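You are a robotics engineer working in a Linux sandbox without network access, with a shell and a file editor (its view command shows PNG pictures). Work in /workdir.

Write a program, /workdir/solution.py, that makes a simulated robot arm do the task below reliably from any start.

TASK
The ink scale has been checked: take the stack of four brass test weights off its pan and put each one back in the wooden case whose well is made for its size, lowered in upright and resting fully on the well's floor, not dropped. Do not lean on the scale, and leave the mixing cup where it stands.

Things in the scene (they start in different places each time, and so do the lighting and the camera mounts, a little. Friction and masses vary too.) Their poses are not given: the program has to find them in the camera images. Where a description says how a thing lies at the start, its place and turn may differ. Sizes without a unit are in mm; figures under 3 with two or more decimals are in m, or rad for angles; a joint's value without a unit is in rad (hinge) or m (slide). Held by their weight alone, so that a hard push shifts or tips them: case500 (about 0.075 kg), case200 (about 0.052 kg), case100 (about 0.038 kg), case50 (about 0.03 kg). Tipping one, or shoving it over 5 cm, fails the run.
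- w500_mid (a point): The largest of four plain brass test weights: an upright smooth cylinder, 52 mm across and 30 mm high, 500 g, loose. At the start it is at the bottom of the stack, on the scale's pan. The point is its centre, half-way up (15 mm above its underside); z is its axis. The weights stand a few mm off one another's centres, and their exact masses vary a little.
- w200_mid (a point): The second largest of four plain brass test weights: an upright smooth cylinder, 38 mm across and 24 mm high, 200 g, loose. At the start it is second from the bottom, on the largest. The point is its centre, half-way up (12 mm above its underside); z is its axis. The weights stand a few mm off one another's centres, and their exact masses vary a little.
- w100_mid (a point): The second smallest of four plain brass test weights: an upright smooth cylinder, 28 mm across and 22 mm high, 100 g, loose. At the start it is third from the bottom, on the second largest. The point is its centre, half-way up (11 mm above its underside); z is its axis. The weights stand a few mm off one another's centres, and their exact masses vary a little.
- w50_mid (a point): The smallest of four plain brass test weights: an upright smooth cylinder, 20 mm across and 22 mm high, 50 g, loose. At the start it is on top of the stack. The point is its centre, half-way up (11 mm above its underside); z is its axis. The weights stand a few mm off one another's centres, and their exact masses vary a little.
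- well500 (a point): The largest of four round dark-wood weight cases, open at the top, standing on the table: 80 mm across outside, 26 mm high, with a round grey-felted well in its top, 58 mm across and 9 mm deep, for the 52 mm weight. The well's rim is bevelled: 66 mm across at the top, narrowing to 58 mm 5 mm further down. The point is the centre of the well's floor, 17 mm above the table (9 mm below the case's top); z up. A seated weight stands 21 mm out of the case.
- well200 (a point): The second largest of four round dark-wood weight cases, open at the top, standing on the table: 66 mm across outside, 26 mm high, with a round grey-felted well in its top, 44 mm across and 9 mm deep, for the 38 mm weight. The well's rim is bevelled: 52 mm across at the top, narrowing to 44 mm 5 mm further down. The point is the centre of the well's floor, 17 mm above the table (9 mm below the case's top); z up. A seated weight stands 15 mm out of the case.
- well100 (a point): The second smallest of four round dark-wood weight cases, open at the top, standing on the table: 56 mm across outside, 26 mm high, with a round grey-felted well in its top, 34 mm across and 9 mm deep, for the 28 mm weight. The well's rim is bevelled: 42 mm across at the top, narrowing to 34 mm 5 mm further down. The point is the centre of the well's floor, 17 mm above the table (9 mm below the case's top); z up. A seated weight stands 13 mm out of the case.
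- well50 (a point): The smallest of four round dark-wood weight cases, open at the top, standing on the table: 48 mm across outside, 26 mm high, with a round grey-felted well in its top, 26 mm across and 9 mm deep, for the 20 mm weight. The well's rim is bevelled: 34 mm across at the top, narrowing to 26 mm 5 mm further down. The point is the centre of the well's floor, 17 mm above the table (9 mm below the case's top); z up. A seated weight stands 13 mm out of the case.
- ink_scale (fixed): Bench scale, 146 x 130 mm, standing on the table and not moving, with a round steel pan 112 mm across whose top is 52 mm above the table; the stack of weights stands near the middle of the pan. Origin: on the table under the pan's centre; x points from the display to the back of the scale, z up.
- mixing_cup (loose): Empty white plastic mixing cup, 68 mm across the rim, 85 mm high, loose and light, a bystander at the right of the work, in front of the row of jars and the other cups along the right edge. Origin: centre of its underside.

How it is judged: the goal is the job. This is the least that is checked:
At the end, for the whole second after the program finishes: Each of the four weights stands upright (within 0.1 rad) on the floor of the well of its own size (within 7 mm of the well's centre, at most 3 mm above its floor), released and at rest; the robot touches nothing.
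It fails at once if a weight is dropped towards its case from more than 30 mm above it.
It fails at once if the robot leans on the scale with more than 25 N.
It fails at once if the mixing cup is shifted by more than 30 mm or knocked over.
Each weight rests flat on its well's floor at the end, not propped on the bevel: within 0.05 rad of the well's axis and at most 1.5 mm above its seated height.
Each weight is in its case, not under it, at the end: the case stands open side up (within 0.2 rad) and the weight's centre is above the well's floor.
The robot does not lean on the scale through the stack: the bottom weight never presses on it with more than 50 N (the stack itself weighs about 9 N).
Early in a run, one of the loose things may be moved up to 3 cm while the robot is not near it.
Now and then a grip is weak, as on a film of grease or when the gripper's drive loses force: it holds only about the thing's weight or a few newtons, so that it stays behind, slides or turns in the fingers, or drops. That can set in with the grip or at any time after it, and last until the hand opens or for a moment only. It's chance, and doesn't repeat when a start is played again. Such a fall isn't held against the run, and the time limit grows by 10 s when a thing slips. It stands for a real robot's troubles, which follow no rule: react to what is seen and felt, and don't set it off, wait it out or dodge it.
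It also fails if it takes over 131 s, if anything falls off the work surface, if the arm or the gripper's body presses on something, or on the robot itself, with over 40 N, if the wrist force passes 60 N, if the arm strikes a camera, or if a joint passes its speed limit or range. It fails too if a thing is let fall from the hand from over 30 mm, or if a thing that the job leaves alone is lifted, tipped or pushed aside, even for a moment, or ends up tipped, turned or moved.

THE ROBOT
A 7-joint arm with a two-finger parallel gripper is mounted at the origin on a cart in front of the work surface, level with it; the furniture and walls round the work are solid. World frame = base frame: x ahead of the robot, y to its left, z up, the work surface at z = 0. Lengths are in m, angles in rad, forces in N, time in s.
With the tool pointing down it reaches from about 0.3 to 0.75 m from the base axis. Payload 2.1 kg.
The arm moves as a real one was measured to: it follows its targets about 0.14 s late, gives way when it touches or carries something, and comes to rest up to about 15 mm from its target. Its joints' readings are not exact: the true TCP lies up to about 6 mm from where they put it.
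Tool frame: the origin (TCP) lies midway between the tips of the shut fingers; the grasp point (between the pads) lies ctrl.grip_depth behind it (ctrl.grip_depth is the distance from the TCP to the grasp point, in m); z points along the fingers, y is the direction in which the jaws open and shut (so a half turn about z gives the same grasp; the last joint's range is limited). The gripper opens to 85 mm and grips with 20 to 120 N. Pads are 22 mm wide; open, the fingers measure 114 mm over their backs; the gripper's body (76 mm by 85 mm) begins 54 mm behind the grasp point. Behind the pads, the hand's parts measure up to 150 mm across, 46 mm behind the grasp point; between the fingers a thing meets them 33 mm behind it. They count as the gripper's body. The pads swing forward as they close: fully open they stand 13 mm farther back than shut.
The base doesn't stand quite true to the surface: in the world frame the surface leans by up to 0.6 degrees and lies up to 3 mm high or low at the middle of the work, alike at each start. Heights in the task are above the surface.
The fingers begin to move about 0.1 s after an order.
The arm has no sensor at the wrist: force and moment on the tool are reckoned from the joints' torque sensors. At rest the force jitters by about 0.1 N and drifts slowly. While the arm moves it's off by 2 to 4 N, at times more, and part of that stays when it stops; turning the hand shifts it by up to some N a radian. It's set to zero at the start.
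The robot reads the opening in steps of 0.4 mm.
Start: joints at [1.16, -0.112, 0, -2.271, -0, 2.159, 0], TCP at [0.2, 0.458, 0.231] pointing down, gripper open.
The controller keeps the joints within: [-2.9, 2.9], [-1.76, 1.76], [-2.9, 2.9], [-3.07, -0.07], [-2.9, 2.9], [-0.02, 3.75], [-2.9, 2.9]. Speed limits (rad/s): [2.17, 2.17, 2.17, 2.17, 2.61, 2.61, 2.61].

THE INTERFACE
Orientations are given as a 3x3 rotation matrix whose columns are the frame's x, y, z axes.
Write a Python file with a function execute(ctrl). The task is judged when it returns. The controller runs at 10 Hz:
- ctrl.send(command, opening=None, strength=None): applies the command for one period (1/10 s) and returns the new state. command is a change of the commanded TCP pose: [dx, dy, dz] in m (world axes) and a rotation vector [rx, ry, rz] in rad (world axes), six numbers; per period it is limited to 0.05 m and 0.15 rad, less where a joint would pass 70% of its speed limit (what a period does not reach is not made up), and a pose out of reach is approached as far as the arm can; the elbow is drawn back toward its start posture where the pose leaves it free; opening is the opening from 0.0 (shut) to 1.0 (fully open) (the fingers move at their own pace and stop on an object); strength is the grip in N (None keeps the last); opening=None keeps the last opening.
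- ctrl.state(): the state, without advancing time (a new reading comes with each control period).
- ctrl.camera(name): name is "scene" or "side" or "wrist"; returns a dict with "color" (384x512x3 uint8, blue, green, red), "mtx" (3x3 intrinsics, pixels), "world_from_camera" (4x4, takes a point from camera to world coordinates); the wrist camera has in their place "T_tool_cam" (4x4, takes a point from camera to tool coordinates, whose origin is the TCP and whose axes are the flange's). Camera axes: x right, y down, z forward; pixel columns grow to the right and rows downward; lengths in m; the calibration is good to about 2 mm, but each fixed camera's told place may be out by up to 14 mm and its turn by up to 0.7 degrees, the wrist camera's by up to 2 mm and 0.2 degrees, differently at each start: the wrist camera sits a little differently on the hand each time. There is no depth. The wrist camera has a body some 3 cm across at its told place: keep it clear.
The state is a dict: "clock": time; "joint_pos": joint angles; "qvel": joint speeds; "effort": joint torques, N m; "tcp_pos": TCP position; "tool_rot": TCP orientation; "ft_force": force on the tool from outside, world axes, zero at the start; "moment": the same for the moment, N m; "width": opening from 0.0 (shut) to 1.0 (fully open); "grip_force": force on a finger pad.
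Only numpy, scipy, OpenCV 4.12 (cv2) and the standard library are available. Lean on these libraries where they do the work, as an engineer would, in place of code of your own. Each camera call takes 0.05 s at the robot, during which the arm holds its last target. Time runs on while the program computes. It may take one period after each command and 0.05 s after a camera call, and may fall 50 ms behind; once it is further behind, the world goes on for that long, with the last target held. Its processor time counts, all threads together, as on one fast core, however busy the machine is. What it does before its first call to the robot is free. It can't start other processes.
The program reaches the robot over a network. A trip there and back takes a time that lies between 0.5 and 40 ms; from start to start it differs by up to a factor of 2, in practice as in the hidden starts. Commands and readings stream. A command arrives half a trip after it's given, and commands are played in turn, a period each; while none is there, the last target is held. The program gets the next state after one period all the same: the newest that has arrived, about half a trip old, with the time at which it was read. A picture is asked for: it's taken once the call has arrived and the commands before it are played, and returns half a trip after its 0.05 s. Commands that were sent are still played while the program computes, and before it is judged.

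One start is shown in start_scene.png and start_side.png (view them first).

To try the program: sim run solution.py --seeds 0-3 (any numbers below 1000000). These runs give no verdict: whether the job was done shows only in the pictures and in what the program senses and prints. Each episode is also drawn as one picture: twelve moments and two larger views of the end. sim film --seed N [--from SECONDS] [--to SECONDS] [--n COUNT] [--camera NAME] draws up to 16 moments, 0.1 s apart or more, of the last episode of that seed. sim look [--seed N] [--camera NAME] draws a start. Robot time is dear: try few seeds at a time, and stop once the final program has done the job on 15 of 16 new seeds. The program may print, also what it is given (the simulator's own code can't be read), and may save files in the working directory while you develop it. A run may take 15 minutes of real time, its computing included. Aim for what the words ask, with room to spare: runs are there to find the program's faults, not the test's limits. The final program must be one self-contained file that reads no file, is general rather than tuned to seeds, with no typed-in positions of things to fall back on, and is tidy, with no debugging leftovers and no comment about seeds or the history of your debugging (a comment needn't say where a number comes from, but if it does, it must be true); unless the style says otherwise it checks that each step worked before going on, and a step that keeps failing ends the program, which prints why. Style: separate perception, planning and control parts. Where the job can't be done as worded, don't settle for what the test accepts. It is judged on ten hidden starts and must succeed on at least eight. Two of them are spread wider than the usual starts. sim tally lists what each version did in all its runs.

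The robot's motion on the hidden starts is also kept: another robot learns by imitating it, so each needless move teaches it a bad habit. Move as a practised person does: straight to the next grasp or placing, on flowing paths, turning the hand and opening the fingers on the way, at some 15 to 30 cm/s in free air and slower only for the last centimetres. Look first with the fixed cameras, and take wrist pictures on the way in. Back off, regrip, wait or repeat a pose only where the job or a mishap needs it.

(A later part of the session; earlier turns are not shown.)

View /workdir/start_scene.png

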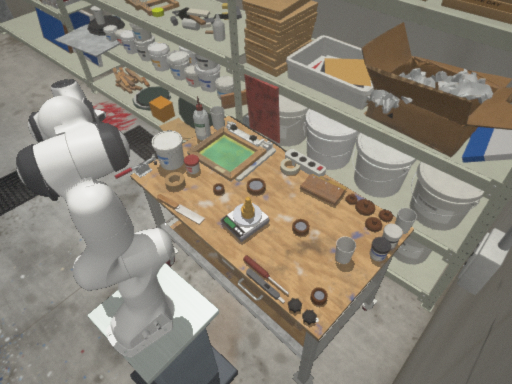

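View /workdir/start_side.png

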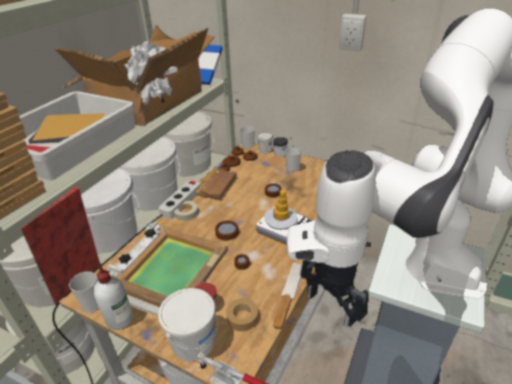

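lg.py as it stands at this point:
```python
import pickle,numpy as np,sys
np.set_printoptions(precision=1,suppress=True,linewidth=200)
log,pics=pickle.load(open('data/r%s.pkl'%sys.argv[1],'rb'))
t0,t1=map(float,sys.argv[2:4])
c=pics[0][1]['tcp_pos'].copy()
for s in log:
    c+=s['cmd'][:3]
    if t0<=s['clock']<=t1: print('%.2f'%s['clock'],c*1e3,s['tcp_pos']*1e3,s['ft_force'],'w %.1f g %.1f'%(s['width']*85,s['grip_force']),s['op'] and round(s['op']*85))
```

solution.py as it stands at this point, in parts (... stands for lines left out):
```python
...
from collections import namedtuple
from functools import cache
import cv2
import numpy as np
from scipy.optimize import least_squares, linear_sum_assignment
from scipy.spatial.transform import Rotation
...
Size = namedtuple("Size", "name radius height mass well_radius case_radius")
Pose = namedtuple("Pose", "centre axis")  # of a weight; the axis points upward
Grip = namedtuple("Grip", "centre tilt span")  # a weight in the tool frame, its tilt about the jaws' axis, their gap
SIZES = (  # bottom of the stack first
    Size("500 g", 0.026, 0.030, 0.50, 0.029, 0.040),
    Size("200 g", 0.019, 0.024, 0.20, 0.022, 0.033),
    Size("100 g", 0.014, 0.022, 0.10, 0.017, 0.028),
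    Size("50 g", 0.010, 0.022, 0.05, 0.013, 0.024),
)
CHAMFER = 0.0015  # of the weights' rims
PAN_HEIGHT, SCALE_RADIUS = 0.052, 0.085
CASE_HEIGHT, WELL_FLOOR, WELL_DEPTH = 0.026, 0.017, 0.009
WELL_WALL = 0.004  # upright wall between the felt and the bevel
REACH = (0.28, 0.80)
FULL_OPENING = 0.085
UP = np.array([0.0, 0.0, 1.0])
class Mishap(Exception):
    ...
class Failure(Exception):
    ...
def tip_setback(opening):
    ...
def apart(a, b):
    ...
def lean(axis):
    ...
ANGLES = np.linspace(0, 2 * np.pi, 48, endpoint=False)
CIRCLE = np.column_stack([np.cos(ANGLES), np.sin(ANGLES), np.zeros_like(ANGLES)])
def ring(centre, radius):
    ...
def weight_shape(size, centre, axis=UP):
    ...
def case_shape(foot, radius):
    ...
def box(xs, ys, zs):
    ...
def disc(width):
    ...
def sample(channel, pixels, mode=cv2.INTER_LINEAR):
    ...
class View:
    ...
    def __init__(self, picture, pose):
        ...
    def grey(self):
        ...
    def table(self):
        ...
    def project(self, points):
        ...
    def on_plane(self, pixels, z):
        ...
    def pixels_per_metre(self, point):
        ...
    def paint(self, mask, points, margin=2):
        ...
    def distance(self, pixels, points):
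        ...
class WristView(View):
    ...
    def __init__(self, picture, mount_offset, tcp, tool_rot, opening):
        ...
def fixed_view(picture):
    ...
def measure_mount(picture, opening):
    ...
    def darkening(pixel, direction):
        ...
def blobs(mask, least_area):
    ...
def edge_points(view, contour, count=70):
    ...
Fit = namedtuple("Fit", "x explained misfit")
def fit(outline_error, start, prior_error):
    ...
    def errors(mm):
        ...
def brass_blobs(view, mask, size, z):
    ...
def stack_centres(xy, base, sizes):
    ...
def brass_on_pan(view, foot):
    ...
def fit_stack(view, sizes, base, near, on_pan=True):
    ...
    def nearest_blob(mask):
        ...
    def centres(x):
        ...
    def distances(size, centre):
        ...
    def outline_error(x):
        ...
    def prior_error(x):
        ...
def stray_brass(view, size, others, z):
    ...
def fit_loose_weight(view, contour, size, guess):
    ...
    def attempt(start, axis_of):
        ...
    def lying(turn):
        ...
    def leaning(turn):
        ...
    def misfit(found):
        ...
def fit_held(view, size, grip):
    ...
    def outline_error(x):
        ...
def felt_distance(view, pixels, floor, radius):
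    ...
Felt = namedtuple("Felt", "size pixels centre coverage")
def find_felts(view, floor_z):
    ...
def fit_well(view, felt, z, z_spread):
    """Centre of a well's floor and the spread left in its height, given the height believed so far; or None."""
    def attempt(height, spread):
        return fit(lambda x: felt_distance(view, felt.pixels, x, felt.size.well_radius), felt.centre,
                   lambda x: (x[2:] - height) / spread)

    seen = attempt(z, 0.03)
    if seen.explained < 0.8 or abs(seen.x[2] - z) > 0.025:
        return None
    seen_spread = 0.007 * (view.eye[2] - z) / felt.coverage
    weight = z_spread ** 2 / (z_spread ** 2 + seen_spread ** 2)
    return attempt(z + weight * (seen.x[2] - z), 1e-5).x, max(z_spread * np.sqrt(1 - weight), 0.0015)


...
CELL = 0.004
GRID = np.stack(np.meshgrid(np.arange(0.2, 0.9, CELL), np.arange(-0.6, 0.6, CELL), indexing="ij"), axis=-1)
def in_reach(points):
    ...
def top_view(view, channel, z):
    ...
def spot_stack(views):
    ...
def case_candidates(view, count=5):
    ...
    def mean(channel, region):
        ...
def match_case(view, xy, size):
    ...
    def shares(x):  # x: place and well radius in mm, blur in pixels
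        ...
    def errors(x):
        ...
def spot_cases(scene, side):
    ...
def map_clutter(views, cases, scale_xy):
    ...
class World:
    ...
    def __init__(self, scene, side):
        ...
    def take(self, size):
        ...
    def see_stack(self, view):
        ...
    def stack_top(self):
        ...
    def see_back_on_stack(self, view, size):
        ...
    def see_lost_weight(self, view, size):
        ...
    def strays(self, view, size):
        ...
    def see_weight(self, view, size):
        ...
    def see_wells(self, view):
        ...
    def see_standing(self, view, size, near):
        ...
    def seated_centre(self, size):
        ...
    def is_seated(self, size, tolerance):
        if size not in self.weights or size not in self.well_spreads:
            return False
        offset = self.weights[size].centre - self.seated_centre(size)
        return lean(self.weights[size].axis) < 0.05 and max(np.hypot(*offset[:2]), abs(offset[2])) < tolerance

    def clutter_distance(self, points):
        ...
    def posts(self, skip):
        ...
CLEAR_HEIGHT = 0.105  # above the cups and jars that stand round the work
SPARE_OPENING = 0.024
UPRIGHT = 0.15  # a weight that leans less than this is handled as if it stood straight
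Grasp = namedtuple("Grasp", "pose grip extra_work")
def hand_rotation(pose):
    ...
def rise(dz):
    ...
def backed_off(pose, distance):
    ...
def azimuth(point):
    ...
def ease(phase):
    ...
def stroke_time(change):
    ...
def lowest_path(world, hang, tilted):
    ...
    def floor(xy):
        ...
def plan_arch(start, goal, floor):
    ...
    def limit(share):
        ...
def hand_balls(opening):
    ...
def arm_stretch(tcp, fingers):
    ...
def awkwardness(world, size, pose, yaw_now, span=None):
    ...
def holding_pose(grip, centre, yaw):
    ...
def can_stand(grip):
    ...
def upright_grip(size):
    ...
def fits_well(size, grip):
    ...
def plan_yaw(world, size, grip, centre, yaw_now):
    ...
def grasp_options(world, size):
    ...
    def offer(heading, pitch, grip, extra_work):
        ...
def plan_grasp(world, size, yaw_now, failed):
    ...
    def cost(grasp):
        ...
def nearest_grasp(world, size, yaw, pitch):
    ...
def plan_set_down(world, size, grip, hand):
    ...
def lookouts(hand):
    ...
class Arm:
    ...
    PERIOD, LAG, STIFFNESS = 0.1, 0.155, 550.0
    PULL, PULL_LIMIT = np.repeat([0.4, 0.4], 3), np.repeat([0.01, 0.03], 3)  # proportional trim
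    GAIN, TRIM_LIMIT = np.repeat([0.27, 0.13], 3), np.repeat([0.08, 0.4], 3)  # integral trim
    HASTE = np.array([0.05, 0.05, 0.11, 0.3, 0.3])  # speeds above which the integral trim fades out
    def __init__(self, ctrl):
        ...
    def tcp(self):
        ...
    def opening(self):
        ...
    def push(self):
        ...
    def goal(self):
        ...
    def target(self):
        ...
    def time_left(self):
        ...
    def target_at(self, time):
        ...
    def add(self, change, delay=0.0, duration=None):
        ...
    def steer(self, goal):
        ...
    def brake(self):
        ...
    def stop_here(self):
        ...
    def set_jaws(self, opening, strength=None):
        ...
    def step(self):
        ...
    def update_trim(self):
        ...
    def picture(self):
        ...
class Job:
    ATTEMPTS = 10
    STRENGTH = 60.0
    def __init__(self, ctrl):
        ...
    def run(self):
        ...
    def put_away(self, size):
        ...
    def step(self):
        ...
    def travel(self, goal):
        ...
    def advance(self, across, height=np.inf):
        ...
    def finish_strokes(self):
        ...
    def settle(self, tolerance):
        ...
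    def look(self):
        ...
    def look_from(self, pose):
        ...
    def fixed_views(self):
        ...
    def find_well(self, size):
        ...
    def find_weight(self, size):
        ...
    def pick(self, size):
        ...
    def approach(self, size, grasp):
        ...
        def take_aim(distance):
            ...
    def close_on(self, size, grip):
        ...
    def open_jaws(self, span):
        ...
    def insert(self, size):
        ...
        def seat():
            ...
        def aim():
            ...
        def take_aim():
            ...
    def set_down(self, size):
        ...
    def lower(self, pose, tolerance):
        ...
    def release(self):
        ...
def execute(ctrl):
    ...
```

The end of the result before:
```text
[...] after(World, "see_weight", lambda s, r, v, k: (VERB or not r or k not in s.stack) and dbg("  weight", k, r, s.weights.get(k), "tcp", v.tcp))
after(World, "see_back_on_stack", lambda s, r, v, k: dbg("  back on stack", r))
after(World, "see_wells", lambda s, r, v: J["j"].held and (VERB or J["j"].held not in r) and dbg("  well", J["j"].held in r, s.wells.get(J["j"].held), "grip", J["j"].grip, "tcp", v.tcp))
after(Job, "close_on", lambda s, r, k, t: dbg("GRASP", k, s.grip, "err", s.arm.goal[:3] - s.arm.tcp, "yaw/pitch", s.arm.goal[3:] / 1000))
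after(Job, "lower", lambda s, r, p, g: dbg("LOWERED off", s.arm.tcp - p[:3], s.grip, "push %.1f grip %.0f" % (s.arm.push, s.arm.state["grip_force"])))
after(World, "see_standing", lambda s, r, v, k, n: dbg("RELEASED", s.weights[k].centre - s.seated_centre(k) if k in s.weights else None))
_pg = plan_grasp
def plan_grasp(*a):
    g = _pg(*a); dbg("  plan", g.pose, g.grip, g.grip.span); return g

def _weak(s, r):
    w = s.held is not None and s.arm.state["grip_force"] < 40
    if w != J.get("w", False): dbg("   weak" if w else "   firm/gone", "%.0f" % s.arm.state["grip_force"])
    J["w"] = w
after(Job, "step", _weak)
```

```bash
cd /workdir && cat -n solution.py | sed -n '790,957p'; cat show.py ed.py replay.py
```

```text
   790	    for top in [axis, -axis] if lean(axis) > 1.4 else [axis]:
   791	        slant = np.arccos(top[2])
   792	        for side, most_pitch in ((-1, 0.62), (1, 0.87)):
   793	            pitch = side * min(slant, most_pitch)
   794	            tilt = pitch - side * slant
   795	            in_hand = 0.003 * np.array([np.sin(tilt), 0.0, np.cos(tilt)]) - depth * UP
   796	            grip = upright._replace(tilt=tilt) if abs(tilt) < UPRIGHT else Grip(in_hand, tilt, 2 * size.radius)
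   797	            offer(azimuth(side * top), pitch, grip, abs(pitch))
   798	    if lean(axis) > 1.2:
   799	        for quarter, span in enumerate([2 * size.radius, size.height] * 2):
   800	            grip = Grip(-(min(size.radius - 0.005, 0.01) + tip_setback(span)) * UP, np.pi / 2, span)
   801	            offer(azimuth(axis) + quarter * np.pi / 2, 0.0, grip, 2.0)
   802	    return options
   803	
   804	
   805	def plan_grasp(world, size, yaw_now, failed):
   806	    """The easiest grasp, shunning hand poses like those that have failed."""
   807	    def cost(grasp):
   808	        repeats = sum(apart(grasp.pose, pose) < 0.03 and np.linalg.norm((grasp.pose - pose)[3:]) < 0.5 for pose in failed)
   809	        return awkwardness(world, size, grasp.pose, yaw_now, grasp.grip.span) + grasp.extra_work + 4 * repeats
   810	    return min(grasp_options(world, size), key=cost)
   811	
   812	
   813	def nearest_grasp(world, size, yaw, pitch):
   814	    return min(grasp_options(world, size), key=lambda grasp: np.hypot(*(grasp.pose[3:] - [yaw, pitch])))
   815	
   816	
   817	def plan_set_down(world, size, grip, hand):
   818	    """A hand pose that leaves the weight on bare table among the cases: upright, or else lying across the arm."""
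   819	    posts = world.posts(size)
   820	    spots = np.array([a[:2] + share * (b[:2] - a[:2]) for k, a in enumerate(posts[:5]) for b in posts[:k]
   821	                      for share in np.linspace(0.25, 0.75, 5)])
   822	    room = (apart(spots[:, None], posts) - posts[:, 2]).min(1)
   823	    drawback = 40 * np.maximum(size.radius + 0.05 - room, 0) + 3 * apart(spots, hand)
   824	    if can_stand(grip):
   825	        height, turns = size.height / 2, np.linspace(-2.0, 2.0, 11)
   826	    else:
   827	        height, turns = size.radius, (-1.57, 1.57) if grip.span == 2 * size.radius else (0.0,)
   828	    options = [(drawback[k], holding_pose(grip, np.r_[spots[k], world.table_z + height], azimuth(spots[k]) + turn))
   829	               for k in np.argsort(drawback)[:12] for turn in turns]
   830	    return min(options, key=lambda option: option[0] + awkwardness(world, size, option[1], hand[3]))[1]
   831	
   832	
   833	def lookouts(hand):
   834	    """Hand poses from which the wrist camera covers the arm's reach, in an order that starts nearby."""
   835	    bearings = [-0.55, 0.0, 0.55] if hand[1] < 0 else [0.55, 0.0, -0.55]
   836	    rounds = [(0.45, b) for b in bearings] + [(0.66, 0.8 * b) for b in reversed(bearings)]
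   837	    return [np.array([r * np.cos(b), r * np.sin(b), 0.24, b, 0.0]) for r, b in rounds]
   838	
   839	
   840	# --------------------------------------------------------------------- control
   841	
   842	class Arm:
   843	    """Follows a sum of smooth strokes, trimming out the arm's friction and sag."""
   844	
   845	    PERIOD, LAG, STIFFNESS = 0.1, 0.155, 550.0
   846	    PULL, PULL_LIMIT = np.repeat([0.4, 0.4], 3), np.repeat([0.01, 0.03], 3)  # proportional trim
   847	    GAIN, TRIM_LIMIT = np.repeat([0.27, 0.13], 3), np.repeat([0.08, 0.4], 3)  # integral trim
   848	    HASTE = np.array([0.05, 0.05, 0.11, 0.3, 0.3])  # speeds above which the integral trim fades out
   849	
   850	    def __init__(self, ctrl):
   851	        self.ctrl, self.state = ctrl, ctrl.state()
   852	        rot = self.state["tool_rot"]
   853	        self.settled = np.r_[self.tcp, azimuth(rot[:, 0]), 0.0]
   854	        self.sent = self.tcp.copy(), rot
   855	        self.strokes, self.time = [], 0.0
   856	        self.history = [np.r_[self.state["clock"], self.settled]]
   857	        self.error, self.trim, self.pull = np.zeros((3, 6))
   858	        self.trimming = np.ones(6, bool)
   859	        self.jaws, self.strength, self.load = None, None, 0.0
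   860	
   861	    @property
   862	    def tcp(self):
   863	        return self.state["tcp_pos"]
   864	
   865	    @property
   866	    def opening(self):
   867	        return self.state["width"] * FULL_OPENING
   868	
   869	    @property
   870	    def push(self):
   871	        """Upward force on the hand, apart from the load's weight."""
   872	        return self.state["ft_force"][2] + self.load
   873	
   874	    @property
   875	    def goal(self):
   876	        return self.settled + sum(change for change, _, _ in self.strokes)
   877	
   878	    @property
   879	    def target(self):
   880	        return self.target_at(self.time)
   881	
   882	    @property
   883	    def time_left(self):
   884	        return max([start + span - self.time for _, start, span in self.strokes], default=0.0)
   885	
   886	    def target_at(self, time):
   887	        return self.settled + sum(change * ease((time - start) / span) for change, start, span in self.strokes)
   888	
   889	    def add(self, change, delay=0.0, duration=None):
   890	        self.strokes.append((change, self.time + delay, duration or stroke_time(change)))
   891	
   892	    def steer(self, goal):
   893	        """Bend the path under way so that it ends at goal."""
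   894	        change = goal - self.goal
   895	        self.add(change, 0.0, stroke_time(change) + min(10 * np.linalg.norm(change[:3]), 0.25))
   896	
   897	    def brake(self):
   898	        """Drop the strokes under way for the second half of one that starts at the present speed."""
   899	        now, span = self.target, 0.6
   900	        change = (self.target_at(self.time + 0.01) - now) / 0.01 * span / (np.pi / 2)
   901	        self.settled, self.strokes = now - change / 2, [(change, self.time - span / 2, span)]
   902	
   903	    def stop_here(self):
   904	        """Take the height reached as the target, which ends any pressing."""
   905	        self.settled, self.strokes = np.r_[self.target[:2], self.tcp[2], self.target[3:]], []
   906	        self.history = [np.r_[self.state["clock"], self.settled]]
   907	
   908	    def set_jaws(self, opening, strength=None):
   909	        self.jaws, self.strength = min(opening / FULL_OPENING, 1.0), strength
   910	
   911	    def step(self):
   912	        self.time += self.PERIOD
   913	        done = [start + span <= self.time + 1e-6 for _, start, span in self.strokes]
   914	        self.settled = self.settled + sum(stroke[0] for stroke, over in zip(self.strokes, done) if over)
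   915	        self.strokes = [stroke for stroke, over in zip(self.strokes, done) if not over]
   916	        target, trim = self.target, self.trim + self.pull
   917	        position = target[:3] + trim[:3] + self.load / self.STIFFNESS * UP
   918	        rot = Rotation.from_rotvec(trim[3:]).as_matrix() @ hand_rotation(target)
   919	        command = np.r_[position - self.sent[0], Rotation.from_matrix(rot @ self.sent[1].T).as_rotvec()]
   920	        self.state = self.ctrl.send(command, self.jaws, self.strength)
   921	        self.sent = position, rot
   922	        self.history = self.history[-8:] + [np.r_[self.state["clock"], target]]
   923	        self.update_trim()
   924	
   925	    def update_trim(self):
   926	        history = np.array(self.history)
   927	        due = np.array([np.interp(self.state["clock"] - self.LAG, history[:, 0], c) for c in history[:, 1:].T])
   928	        turn = Rotation.from_matrix(hand_rotation(due) @ self.state["tool_rot"].T).as_rotvec()
   929	        self.error = np.r_[due[:3] - self.tcp, turn]
   930	        pace = (history[-1] - history[max(-4, -len(history))])[1:] / (3 * self.PERIOD)
   931	        astray = np.linalg.norm(self.error[:3]) > 0.025 or np.linalg.norm(self.error[3:]) > 0.1
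   932	        calm = 1.0 if astray else 1 / (1 + np.sum((pace / self.HASTE) ** 2))
   933	        self.trim = np.clip(self.trim + self.trimming * self.GAIN * calm * self.error, -self.TRIM_LIMIT, self.TRIM_LIMIT)
   934	        self.pull = np.where(self.trimming, self.PULL * np.clip(self.error, -self.PULL_LIMIT, self.PULL_LIMIT), self.pull)
   935	
   936	    def picture(self):
   937	        """A wrist picture, and the hand's place, turn and opening when it was taken, 0.05 s before the next reading."""
   938	        before = self.state
   939	        picture = self.ctrl.camera("wrist")
   940	        after = self.state = self.ctrl.state()
   941	        share = 1 - 0.05 / max(after["clock"] - before["clock"], 0.05)
   942	        turn = Rotation.from_matrix(after["tool_rot"] @ before["tool_rot"].T).as_rotvec()
   943	        return picture, (before["tcp_pos"] + share * (after["tcp_pos"] - before["tcp_pos"]),
   944	                         Rotation.from_rotvec(share * turn).as_matrix() @ before["tool_rot"], self.opening)
   945	
   946	
   947	# --------------------------------------------------------------------- the job
   948	
   949	class Job:
   950	    ATTEMPTS = 10
   951	    STRENGTH = 60.0
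   952	
   953	    def __init__(self, ctrl):
   954	        self.ctrl = ctrl
   955	        self.world = World(*self.fixed_views())
   956	        self.mount = measure_mount(ctrl.camera("wrist"), ctrl.state()["width"] * FULL_OPENING)
   957	        self.arm = Arm(ctrl)
import pickle,numpy as np,cv2,sys
log,pics=pickle.load(open('data/r%s.pkl'%sys.argv[1],'rb'))
t0,t1=map(float,sys.argv[2:4]) if len(sys.argv)>2 else (0.3,999)
full=len(sys.argv)>4
ims=[cv2.putText(p['color'].copy() if full else p['color'][80:380,60:380].copy(),'%.1f'%a['clock'],(5,20),0,.6,(0,255,0)) for n,a,b,p in pics if t0<=a['clock']<=t1]
n=4 if full else 6
while len(ims)%n: ims.append(ims[0]*0)
cv2.imwrite('v.png',np.vstack([np.hstack(ims[i:i+n]) for i in range(0,len(ims),n)]))
def edit(pairs,f='solution.py'):
    s=open(f).read()
    for a,b in pairs:
        assert s.count(a)==1,(s.count(a),a)
        s=s.replace(a,b)
    open(f,'w').write(s)
import pickle,numpy as np,cv2,glob,time
from solution import *
np.set_printoptions(precision=0,suppress=True,linewidth=200)
for f in sorted(glob.glob('data/r*.pkl')):
    log,pics=pickle.load(open(f,'rb'));off=measure_mount(pics[2][3],.0852)
    w=World(fixed_view(pics[0][3]),fixed_view(pics[1][3]));ex=[];first=None
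    for n,a,b,p in pics[3:]:
        if n!='wrist':continue
        v=WristView(p,off,a['tcp_pos'],a['tool_rot'],a['width']*.085)
        if a['clock']<4.3:
            ex.append('%.2f'%fit_stack(v,SIZES,.052,w.scale_xy)[1]);w.see_stack(v)
            first=first or dict(w.wells)
        w.see_wells(v)
    print(f,ex,w.survey_error*1e3,[(w.wells[s]-first[s])*1e3 for s in SIZES if s in first])
```

```bash
cd /workdir && cat > wz.py <<'E'
import pickle,numpy as np,sys
from solution import *
np.set_printoptions(precision=1,suppress=True,linewidth=200)
for k in sys.argv[1:]:
    log,pics=pickle.load(open('data/r%s.pkl'%k,'rb'));off=measure_mount(pics[2][3],.0852)
    w=World(fixed_view(pics[0][3]),fixed_view(pics[1][3]));print(k)
    for n,a,b,p in pics[3:]:
        if n!='wrist':continue
        v=WristView(p,off,(a['tcp_pos']+b['tcp_pos'])/2 if 0 else a['tcp_pos']+(1-.05/max(b['clock']-a['clock'],.05))*(b['tcp_pos']-a['tcp_pos']),a['tool_rot'],a['width']*.085)
        if a['clock']<4.3: w.see_stack(v); print('table',w.table_z*1e3)
        for f in find_felts(v,w.table_z+WELL_FLOOR):
            r=fit(lambda x: felt_distance(v,f.pixels,x,f.size.well_radius),f.centre,lambda x:(x[2:]-.017)/.03)
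            print('%.1f'%a['clock'],f.size.name,'cov %.2f n %d expl %.2f mis %.2f'%(f.coverage,len(f.pixels),r.explained,r.misfit),r.x*1e3,'eye %.0f'%(v.eye[2]*1e3))
E
python wz.py 53347 86683; python lg.py 53347 26 32
```

```text
53347
table 7.230729841585258
2.7 100 g cov 0.18 n 43 expl 1.00 mis 0.26 [436.5 248.3  62.1] eye 330
table 5.610034701934184
3.1 100 g cov 0.82 n 90 expl 1.00 mis 0.18 [440.2 274.9  25. ] eye 324
table 3.5538696771980143
5.8 500 g cov 0.27 n 40 expl 1.00 mis 0.25 [ 527.4 -220.4   44.6] eye 302
6.0 200 g cov 0.53 n 50 expl 1.00 mis 0.21 [701.2  45.4  30.3] eye 287
6.0 50 g cov 0.99 n 107 expl 1.00 mis 0.18 [ 657.  -167.4   23.7] eye 287
6.3 50 g cov 0.81 n 101 expl 1.00 mis 0.16 [ 656.8 -167.    21.1] eye 254
8.8 50 g cov 0.48 n 48 expl 1.00 mis 0.20 [ 656.8 -166.4   22.3] eye 193
13.2 100 g cov 0.99 n 76 expl 0.66 mis 0.95 [436.8 278.2  35.3] eye 283
13.5 100 g cov 0.99 n 76 expl 1.00 mis 0.25 [438.4 282.1  23.1] eye 278
14.0 100 g cov 0.99 n 94 expl 1.00 mis 0.35 [438.5 281.7  19.6] eye 221
16.3 100 g cov 0.33 n 53 expl 1.00 mis 0.18 [439.  281.5  20.7] eye 186
20.6 100 g cov 0.28 n 29 expl 0.72 mis 0.78 [712.3  55.2  26.2] eye 273
21.0 200 g cov 0.18 n 65 expl 1.00 mis 0.18 [708.8  56.4  15.3] eye 263
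21.1 200 g cov 0.45 n 58 expl 1.00 mis 0.17 [706.8  56.   19.3] eye 256
23.6 200 g cov 0.36 n 48 expl 1.00 mis 0.18 [706.2  56.1  19.4] eye 188
28.0 500 g cov 0.42 n 50 expl 0.92 mis 0.51 [ 522.1 -219.2   44.1] eye 268
28.3 500 g cov 0.36 n 46 expl 1.00 mis 0.17 [ 525.2 -225.4   29.6] eye 266
28.5 500 g cov 0.42 n 50 expl 1.00 mis 0.19 [ 525.6 -226.4   22. ] eye 262
31.1 500 g cov 0.15 n 42 expl 1.00 mis 0.17 [ 525.4 -226.    23.1] eye 187
34.8 500 g cov 0.13 n 41 expl 0.98 mis 0.27 [ 525.2 -226.    23. ] eye 175
34.9 500 g cov 0.17 n 48 expl 0.98 mis 0.21 [ 525.  -226.2   22.2] eye 175
35.0 500 g cov 0.17 n 48 expl 1.00 mis 0.18 [ 525.  -226.2   22. ] eye 175
86683
table -5.197774904712578
2.5 200 g cov 0.30 n 52 expl 1.00 mis 0.19 [438.6 384.7  26.1] eye 331
table 3.4501488980608825
table 3.5547247706519056
6.2 100 g cov 0.99 n 120 expl 0.99 mis 0.52 [622.8 -18.7  30.1] eye 287
6.2 50 g cov 0.99 n 111 expl 1.00 mis 0.19 [ 559.4 -245.5   24.5] eye 287
6.2 500 g cov 0.98 n 91 expl 1.00 mis 0.28 [ 494.4 -171.5   21.9] eye 287
6.4 50 g cov 0.99 n 125 expl 1.00 mis 0.15 [ 559.4 -245.2   22.6] eye 252
6.4 500 g cov 0.98 n 77 expl 1.00 mis 0.38 [ 494.  -171.3   21.3] eye 252
8.9 50 g cov 0.47 n 50 expl 1.00 mis 0.19 [ 559.  -244.4   23.7] eye 189
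8.9 500 g cov 0.97 n 71 expl 1.00 mis 0.31 [ 493.2 -170.3   23.7] eye 189
10.5 100 g cov 0.68 n 89 expl 1.00 mis 0.37 [620.7  -3.9  34.4] eye 300
11.0 100 g cov 0.42 n 66 expl 1.00 mis 0.16 [627.7  -6.2  25. ] eye 295
13.6 100 g cov 0.22 n 54 expl 1.00 mis 0.24 [632.4  -9.3  15.3] eye 275
13.8 100 g cov 0.62 n 55 expl 1.00 mis 0.17 [629.7  -8.6  19.6] eye 255
16.2 100 g cov 0.42 n 41 expl 1.00 mis 0.19 [629.   -8.3  20.6] eye 186
21.1 200 g cov 0.98 n 103 expl 1.00 mis 0.28 [438.7 393.5  22.6] eye 267
21.7 200 g cov 0.75 n 66 expl 1.00 mis 0.32 [438.2 390.9  18.3] eye 218
25.0 200 g cov 0.36 n 50 expl 1.00 mis 0.20 [438.6 391.1  19.6] eye 185
29.9 500 g cov 0.46 n 55 expl 0.91 mis 0.65 [ 490.6 -164.3   43. ] eye 267
30.1 500 g cov 0.40 n 50 expl 1.00 mis 0.21 [ 493.2 -169.3   30.6] eye 266
30.4 500 g cov 0.39 n 49 expl 1.00 mis 0.18 [ 494.3 -170.2   20.4] eye 254
32.8 500 g cov 0.32 n 39 expl 1.00 mis 0.22 [ 493.6 -169.7   22.1] eye 184
26.03 [498.1  20.7  64.4] [490.4  20.6  65.5] [-3.9  1.9  1.4] w 76.0 g 0.0 76
26.13 [499.5  20.8  65.3] [490.7  20.5  62.8] [-3.9  1.6  1.1] w 76.0 g 0.0 76
26.23 [500.5  20.9  66.3] [492.1  20.5  63.2] [-3.9  1.7  1.6] w 76.0 g 0.0 76
26.33 [500.7  21.   66. ] [494.2  20.6  64.6] [-4.   1.7  0.9] w 76.0 g 0.0 76
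26.43 [500.   20.9  65.1] [495.4  20.7  65.3] [-3.8  1.4  0.5] w 76.0 g 0.0 0.0
26.53 [499.4  20.9  64.3] [495.5  20.7  65.4] [-3.8  1.1  0.1] w 63.1 g 0.0 0.0
26.63 [499.2  20.9  63.9] [495.8  20.8  65.9] [-3.5  2.2 -4.9] w 49.8 g 65.3 0.0
26.73 [498.8  20.8  75.8] [496.2  20.9  66. ] [-3.4  1.4 -0.4] w 49.8 g 64.9 0.0
26.83 [498.3  20.7  85.5] [495.9  20.9  66.1] [-3.   1.1 -2.9] w 49.8 g 64.5 0.0
26.93 [498.2  20.7 100.3] [495.1  21.   67.2] [-3.1  0.9 -6.6] w 49.8 g 64.5 0.0
27.03 [498.9  17.8 118. ] [495.8  21.2  73.3] [-4.1  2.  -7.2] w 49.8 g 64.5 0.0
27.13 [499.7   9.6 132.6] [498.1  20.4  86.4] [-4.5  2.9 -6.8] w 49.8 g 64.5 0.0
27.23 [500.4  -3.9 139.1] [500.8  16.4 103.2] [-3.3  3.5 -5.3] w 49.8 g 64.5 0.0
27.33 [501.8 -22.1 139.4] [502.3   7.1 117.9] [-3.7  4.5 -3.5] w 49.8 g 64.5 0.0
27.43 [504.6 -43.9 137.1] [502.5  -8.5 125.8] [-3.5  4.3 -2.7] w 49.8 g 64.5 0.0
27.53 [508.7 -67.8 135.1] [502.3 -29.6 127.2] [-2.9  4.3 -3.7] w 49.8 g 64.5 0.0
27.63 [513.5 -92.7 134.5] [502.  -53.9 126.9] [-4.2  2.7 -3.7] w 49.8 g 64.5 0.0
27.73 [ 518.6 -118.   134.6] [503.5 -79.8 126.7] [-5.2  3.7 -4. ] w 49.8 g 64.5 0.0
27.83 [ 523.1 -143.   134.7] [ 506.8 -106.   126.7] [-3.6  3.2 -4.2] w 49.8 g 64.5 0.0
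27.93 [ 526.6 -166.4  134.7] [ 511.  -132.   126.7] [-3.7  2.5 -4.5] w 49.8 g 64.5 0.0
28.03 [ 529.3 -187.1  134.6] [ 514.8 -156.8  126.5] [-4.3  3.8 -4.4] w 49.8 g 64.5 0.0
28.19 [ 531.1 -203.7  135.4] [ 519.3 -187.8  125.1] [-3.7  2.7 -3.1] w 49.8 g 64.5 0.0
28.29 [ 531.7 -216.9  134. ] [ 521.4 -200.1  124.3] [-3.4  3.5 -4. ] w 49.8 g 64.5 0.0
28.44 [ 531.  -222.8  126.3] [ 523.6 -214.7  122.9] [-3.9  2.7 -2.7] w 49.8 g 64.5 0.0
28.54 [ 530.1 -225.4  113.4] [ 522.7 -220.3  119.2] [-3.2  2.6 -2.6] w 49.8 g 64.5 0.0
28.69 [ 530.6 -225.2   98. ] [ 519.6 -223.9  107.5] [-3.6  2.1 -1.8] w 49.8 g 64.5 0.0
28.79 [ 532.1 -225.7   83.9] [ 520.7 -224.7   97. ] [-4.3  2.2 -2.7] w 49.8 g 64.5 0.0
28.89 [ 532.  -225.8   71.7] [ 522.9 -224.5   83.9] [-3.4  3.  -2.7] w 49.8 g 64.5 0.0
28.99 [ 531.4 -226.1   66.8] [ 523.7 -224.    69.8] [-3.6  2.9 -4. ] w 49.8 g 64.5 0.0
29.09 [ 531.2 -226.6   64. ] [ 523.1 -223.9   58.4] [-4.1  3.2 -4.7] w 49.8 g 64.5 0.0
29.19 [ 531.9 -227.    62.8] [ 522.5 -224.5   51.9] [-4.   3.8 -4.4] w 49.8 g 64.5 0.0
29.29 [ 532.8 -227.    60.6] [ 522.7 -225.3   49.9] [-4.1  3.  -5.3] w 49.8 g 64.5 0.0
29.39 [ 533.4 -226.8   58.4] [ 523.5 -225.8   50. ] [-4.4  2.7 -5. ] w 49.8 g 64.5 0.0
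29.49 [ 533.5 -226.5   56.2] [ 524.3 -225.7   50. ] [-3.5  3.4 -4.3] w 49.8 g 64.5 0.0
29.59 [ 533.4 -226.5   54. ] [ 524.9 -225.1   49.3] [-3.9  2.9 -4.3] w 49.8 g 64.5 0.0
29.69 [ 533.3 -226.8   51.8] [ 525.2 -224.6   47.6] [-4.1  2.3 -4. ] w 49.8 g 64.5 0.0
29.79 [ 533.1 -227.2   49.6] [ 525.3 -224.4   45.3] [-3.4  2.6 -3.5] w 49.8 g 64.5 0.0
29.89 [ 533.1 -227.6   47.4] [ 525.2 -224.5   42.7] [-2.6  2.1 -4. ] w 49.8 g 64.5 0.0
29.99 [ 533.1 -227.8   45.2] [ 525.1 -224.9   40.1] [-3.4  3.  -3.5] w 49.8 g 64.5 0.0
30.09 [ 533.2 -227.8   43. ] [ 525.1 -225.1   37.7] [-2.9  3.1 -3.1] w 49.8 g 64.5 0.0
30.19 [ 533.3 -227.8   40.8] [ 525.1 -225.1   35.5] [-3.9  4.2 -4.2] w 49.8 g 64.5 0.0
30.29 [ 533.3 -227.9   38.6] [ 525.2 -224.9   33.4] [-3.7  2.8 -3. ] w 49.8 g 64.5 0.0
30.39 [ 533.2 -228.1   36.4] [ 525.9 -225.    33. ] [-3.9  2.3 -1.2] w 49.8 g 64.8 0.0
30.49 [ 532.8 -228.2   34.2] [ 526.3 -225.1   33. ] [-4.   3.3 -0.1] w 49.8 g 64.8 0.0
30.59 [ 532.8 -228.2   35.6] [ 526.5 -225.1   33. ] [-3.6  3.   0. ] w 49.8 g 64.8 72
30.69 [ 532.8 -228.2   35.6] [ 527.2 -225.2   33. ] [-3.7  2.8  0.8] w 62.7 g 0.0 72
30.79 [ 532.8 -228.2   39.4] [ 528.1 -225.3   33.3] [-3.9  3.4  0.4] w 71.9 g 0.0 72
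30.89 [ 531.1 -228.1   48.8] [ 529.4 -225.6   34.2] [-4.6  3.1 -0.1] w 71.9 g 0.0 72
30.99 [ 529.6 -228.    64.3] [ 531.8 -226.7   37.2] [-4.6  2.6 -0.6] w 71.9 g 0.0 72
31.09 [ 527.7 -227.4   82.8] [ 533.2 -226.9   45.3] [-3.2  3.  -1. ] w 71.9 g 0.0 72
31.24 [ 526.3 -227.1  100.3] [ 534.1 -226.5   67.2] [-3.9  2.2 -0.9] w 71.9 g 0.0 76
31.34 [ 525.2 -227.2  112.6] [ 533.5 -226.1   83.4] [-4.3  2.3 -0.5] w 76.0 g 0.0 76
31.44 [ 524.6 -227.3  115. ] [ 532.6 -226.    98.6] [-4.   1.8  0.7] w 76.0 g 0.0 76
31.54 [ 523.8 -227.2  113. ] [ 532.1 -226.3  108.8] [-4.2  1.7  0.5] w 76.0 g 0.0 76
31.80 [ 522.5 -227.   112.3] [ 530.1 -226.4  110.5] [-3.5  2.2  0.4] w 76.0 g 0.0 76
31.90 [ 522.  -226.6  114. ] [ 529.1 -226.1  109.7] [-3.   2.5 -0.2] w 76.0 g 0.0 76
32.00 [ 521.6 -226.6  116.1] [ 528.6 -226.   109.4] [-1.8  2.7  1.1] w 76.0 g 0.0 76
```

```bash
cd /workdir && cp solution.py sol_old.py && cat > e.py <<'E'
from ed import edit
edit([("""    seen_spread = 0.007 * (view.eye[2] - z) / felt.coverage
""","""    roughness = max(seen.misfit / 0.2, 1.0) ** 2
    seen_spread = np.hypot(0.007 * (view.eye[2] - z) * roughness / felt.coverage, 0.5 * (seen.x[2] - z))
"""),
("""        offset = self.weights[size].centre - self.seated_centre(size)
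        return lean(self.weights[size].axis) < 0.05 and max(np.hypot(*offset[:2]), abs(offset[2])) < tolerance
""","""        offset = self.weights[size].centre - self.seated_centre(size)
        centred = np.hypot(*offset[:2]) < tolerance
        return centred and -WELL_DEPTH < offset[2] < tolerance and lean(self.weights[size].axis) < 0.05
""")])
E
python e.py
cat > wz2.py <<'E'
import pickle,numpy as np,sys,glob,importlib
np.set_printoptions(precision=1,suppress=True,linewidth=200)
for name in ('sol_old','solution'):
  S=importlib.import_module(name);out=[]
  for f in sorted(glob.glob('data/r*.pkl')):
    log,pics=pickle.load(open(f,'rb'));off=S.measure_mount(pics[2][3],.0852)
    try: w=S.World(S.fixed_view(pics[0][3]),S.fixed_view(pics[1][3]))
    except Exception: continue
    snap={};fin={}
    for n,a,b,p in pics[3:]:
        if n!='wrist':continue
        v=S.WristView(p,off,a['tcp_pos']+(1-.05/max(b['clock']-a['clock'],.05))*(b['tcp_pos']-a['tcp_pos']),a['tool_rot'],a['width']*.085)
        if a['clock']<4.3: w.see_stack(v)
        held=[s for s in S.SIZES if a['grip_force']>2 and abs(a['width']*.085-2*s.radius)<.004]
        if held:
            w.see_wells(v)
            if held[0] in w.well_spreads and held[0] not in fin: snap[held[0]]=w.wells[held[0]].copy()
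        else:
            if a['tcp_pos'][2]>.09 and a['clock']>3 and S.apart(a['tcp_pos'],w.scale_xy)<.02: w.see_wells(v)
            for fe in S.find_felts(v,.02):
                if fe.size in snap and fe.size not in fin and v.eye[2]<.21 and fe.coverage>.25:
                    r=S.fit(lambda x: S.felt_distance(v,fe.pixels,x,fe.size.well_radius),fe.centre,lambda x:(x[2:]-.017)/.03)
                    if r.misfit<.25: fin[fe.size]=r.x
    out+=[(snap[s]-fin[s])*1e3 for s in fin]
  out=np.array(out);print(name,len(out),'mean',out.mean(0),'sd',out.std(0),'min',out.min(0),'max',out.max(0));print(np.sort(out[:,2]))
E
python wz2.py
```

```text
sol_old 68 mean [-0.1  0.2  1.2] sd [0.6 1.2 1.2] min [-3.5 -1.  -2.2] max [0.7 8.1 6. ]
[-2.2 -1.9 -1.7 -0.5 -0.2 -0.1 -0.  -0.   0.   0.   0.1  0.2  0.2  0.3  0.4  0.4  0.5  0.5  0.6  0.6  0.7  0.7  0.8  0.8  0.9  1.   1.   1.   1.1  1.1  1.1  1.2  1.2  1.2  1.2  1.2  1.2  1.2  1.3
  1.3  1.4  1.4  1.4  1.5  1.5  1.5  1.5  1.5  1.5  1.6  1.6  1.7  1.8  1.9  2.   2.   2.   2.   2.1  2.2  2.2  2.4  2.5  2.7  3.   3.4  3.9  6. ]
solution 68 mean [0.  0.1 0.8] sd [0.5 1.2 1.1] min [-3.4 -1.  -2.7] max [0.7 8.1 3.3]
[-2.7 -2.2 -1.9 -1.7 -1.6 -0.8 -0.8 -0.6 -0.3 -0.3 -0.1 -0.1  0.   0.   0.1  0.1  0.2  0.3  0.4  0.4  0.4  0.5  0.6  0.6  0.6  0.7  0.7  0.8  0.8  0.8  0.8  0.9  0.9  0.9  1.   1.1  1.2  1.2  1.2
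  1.2  1.2  1.2  1.3  1.3  1.3  1.3  1.3  1.3  1.4  1.4  1.4  1.4  1.4  1.4  1.6  1.6  1.6  1.7  1.8  1.9  1.9  2.   2.   2.   2.1  2.4  2.8  3.3]
```

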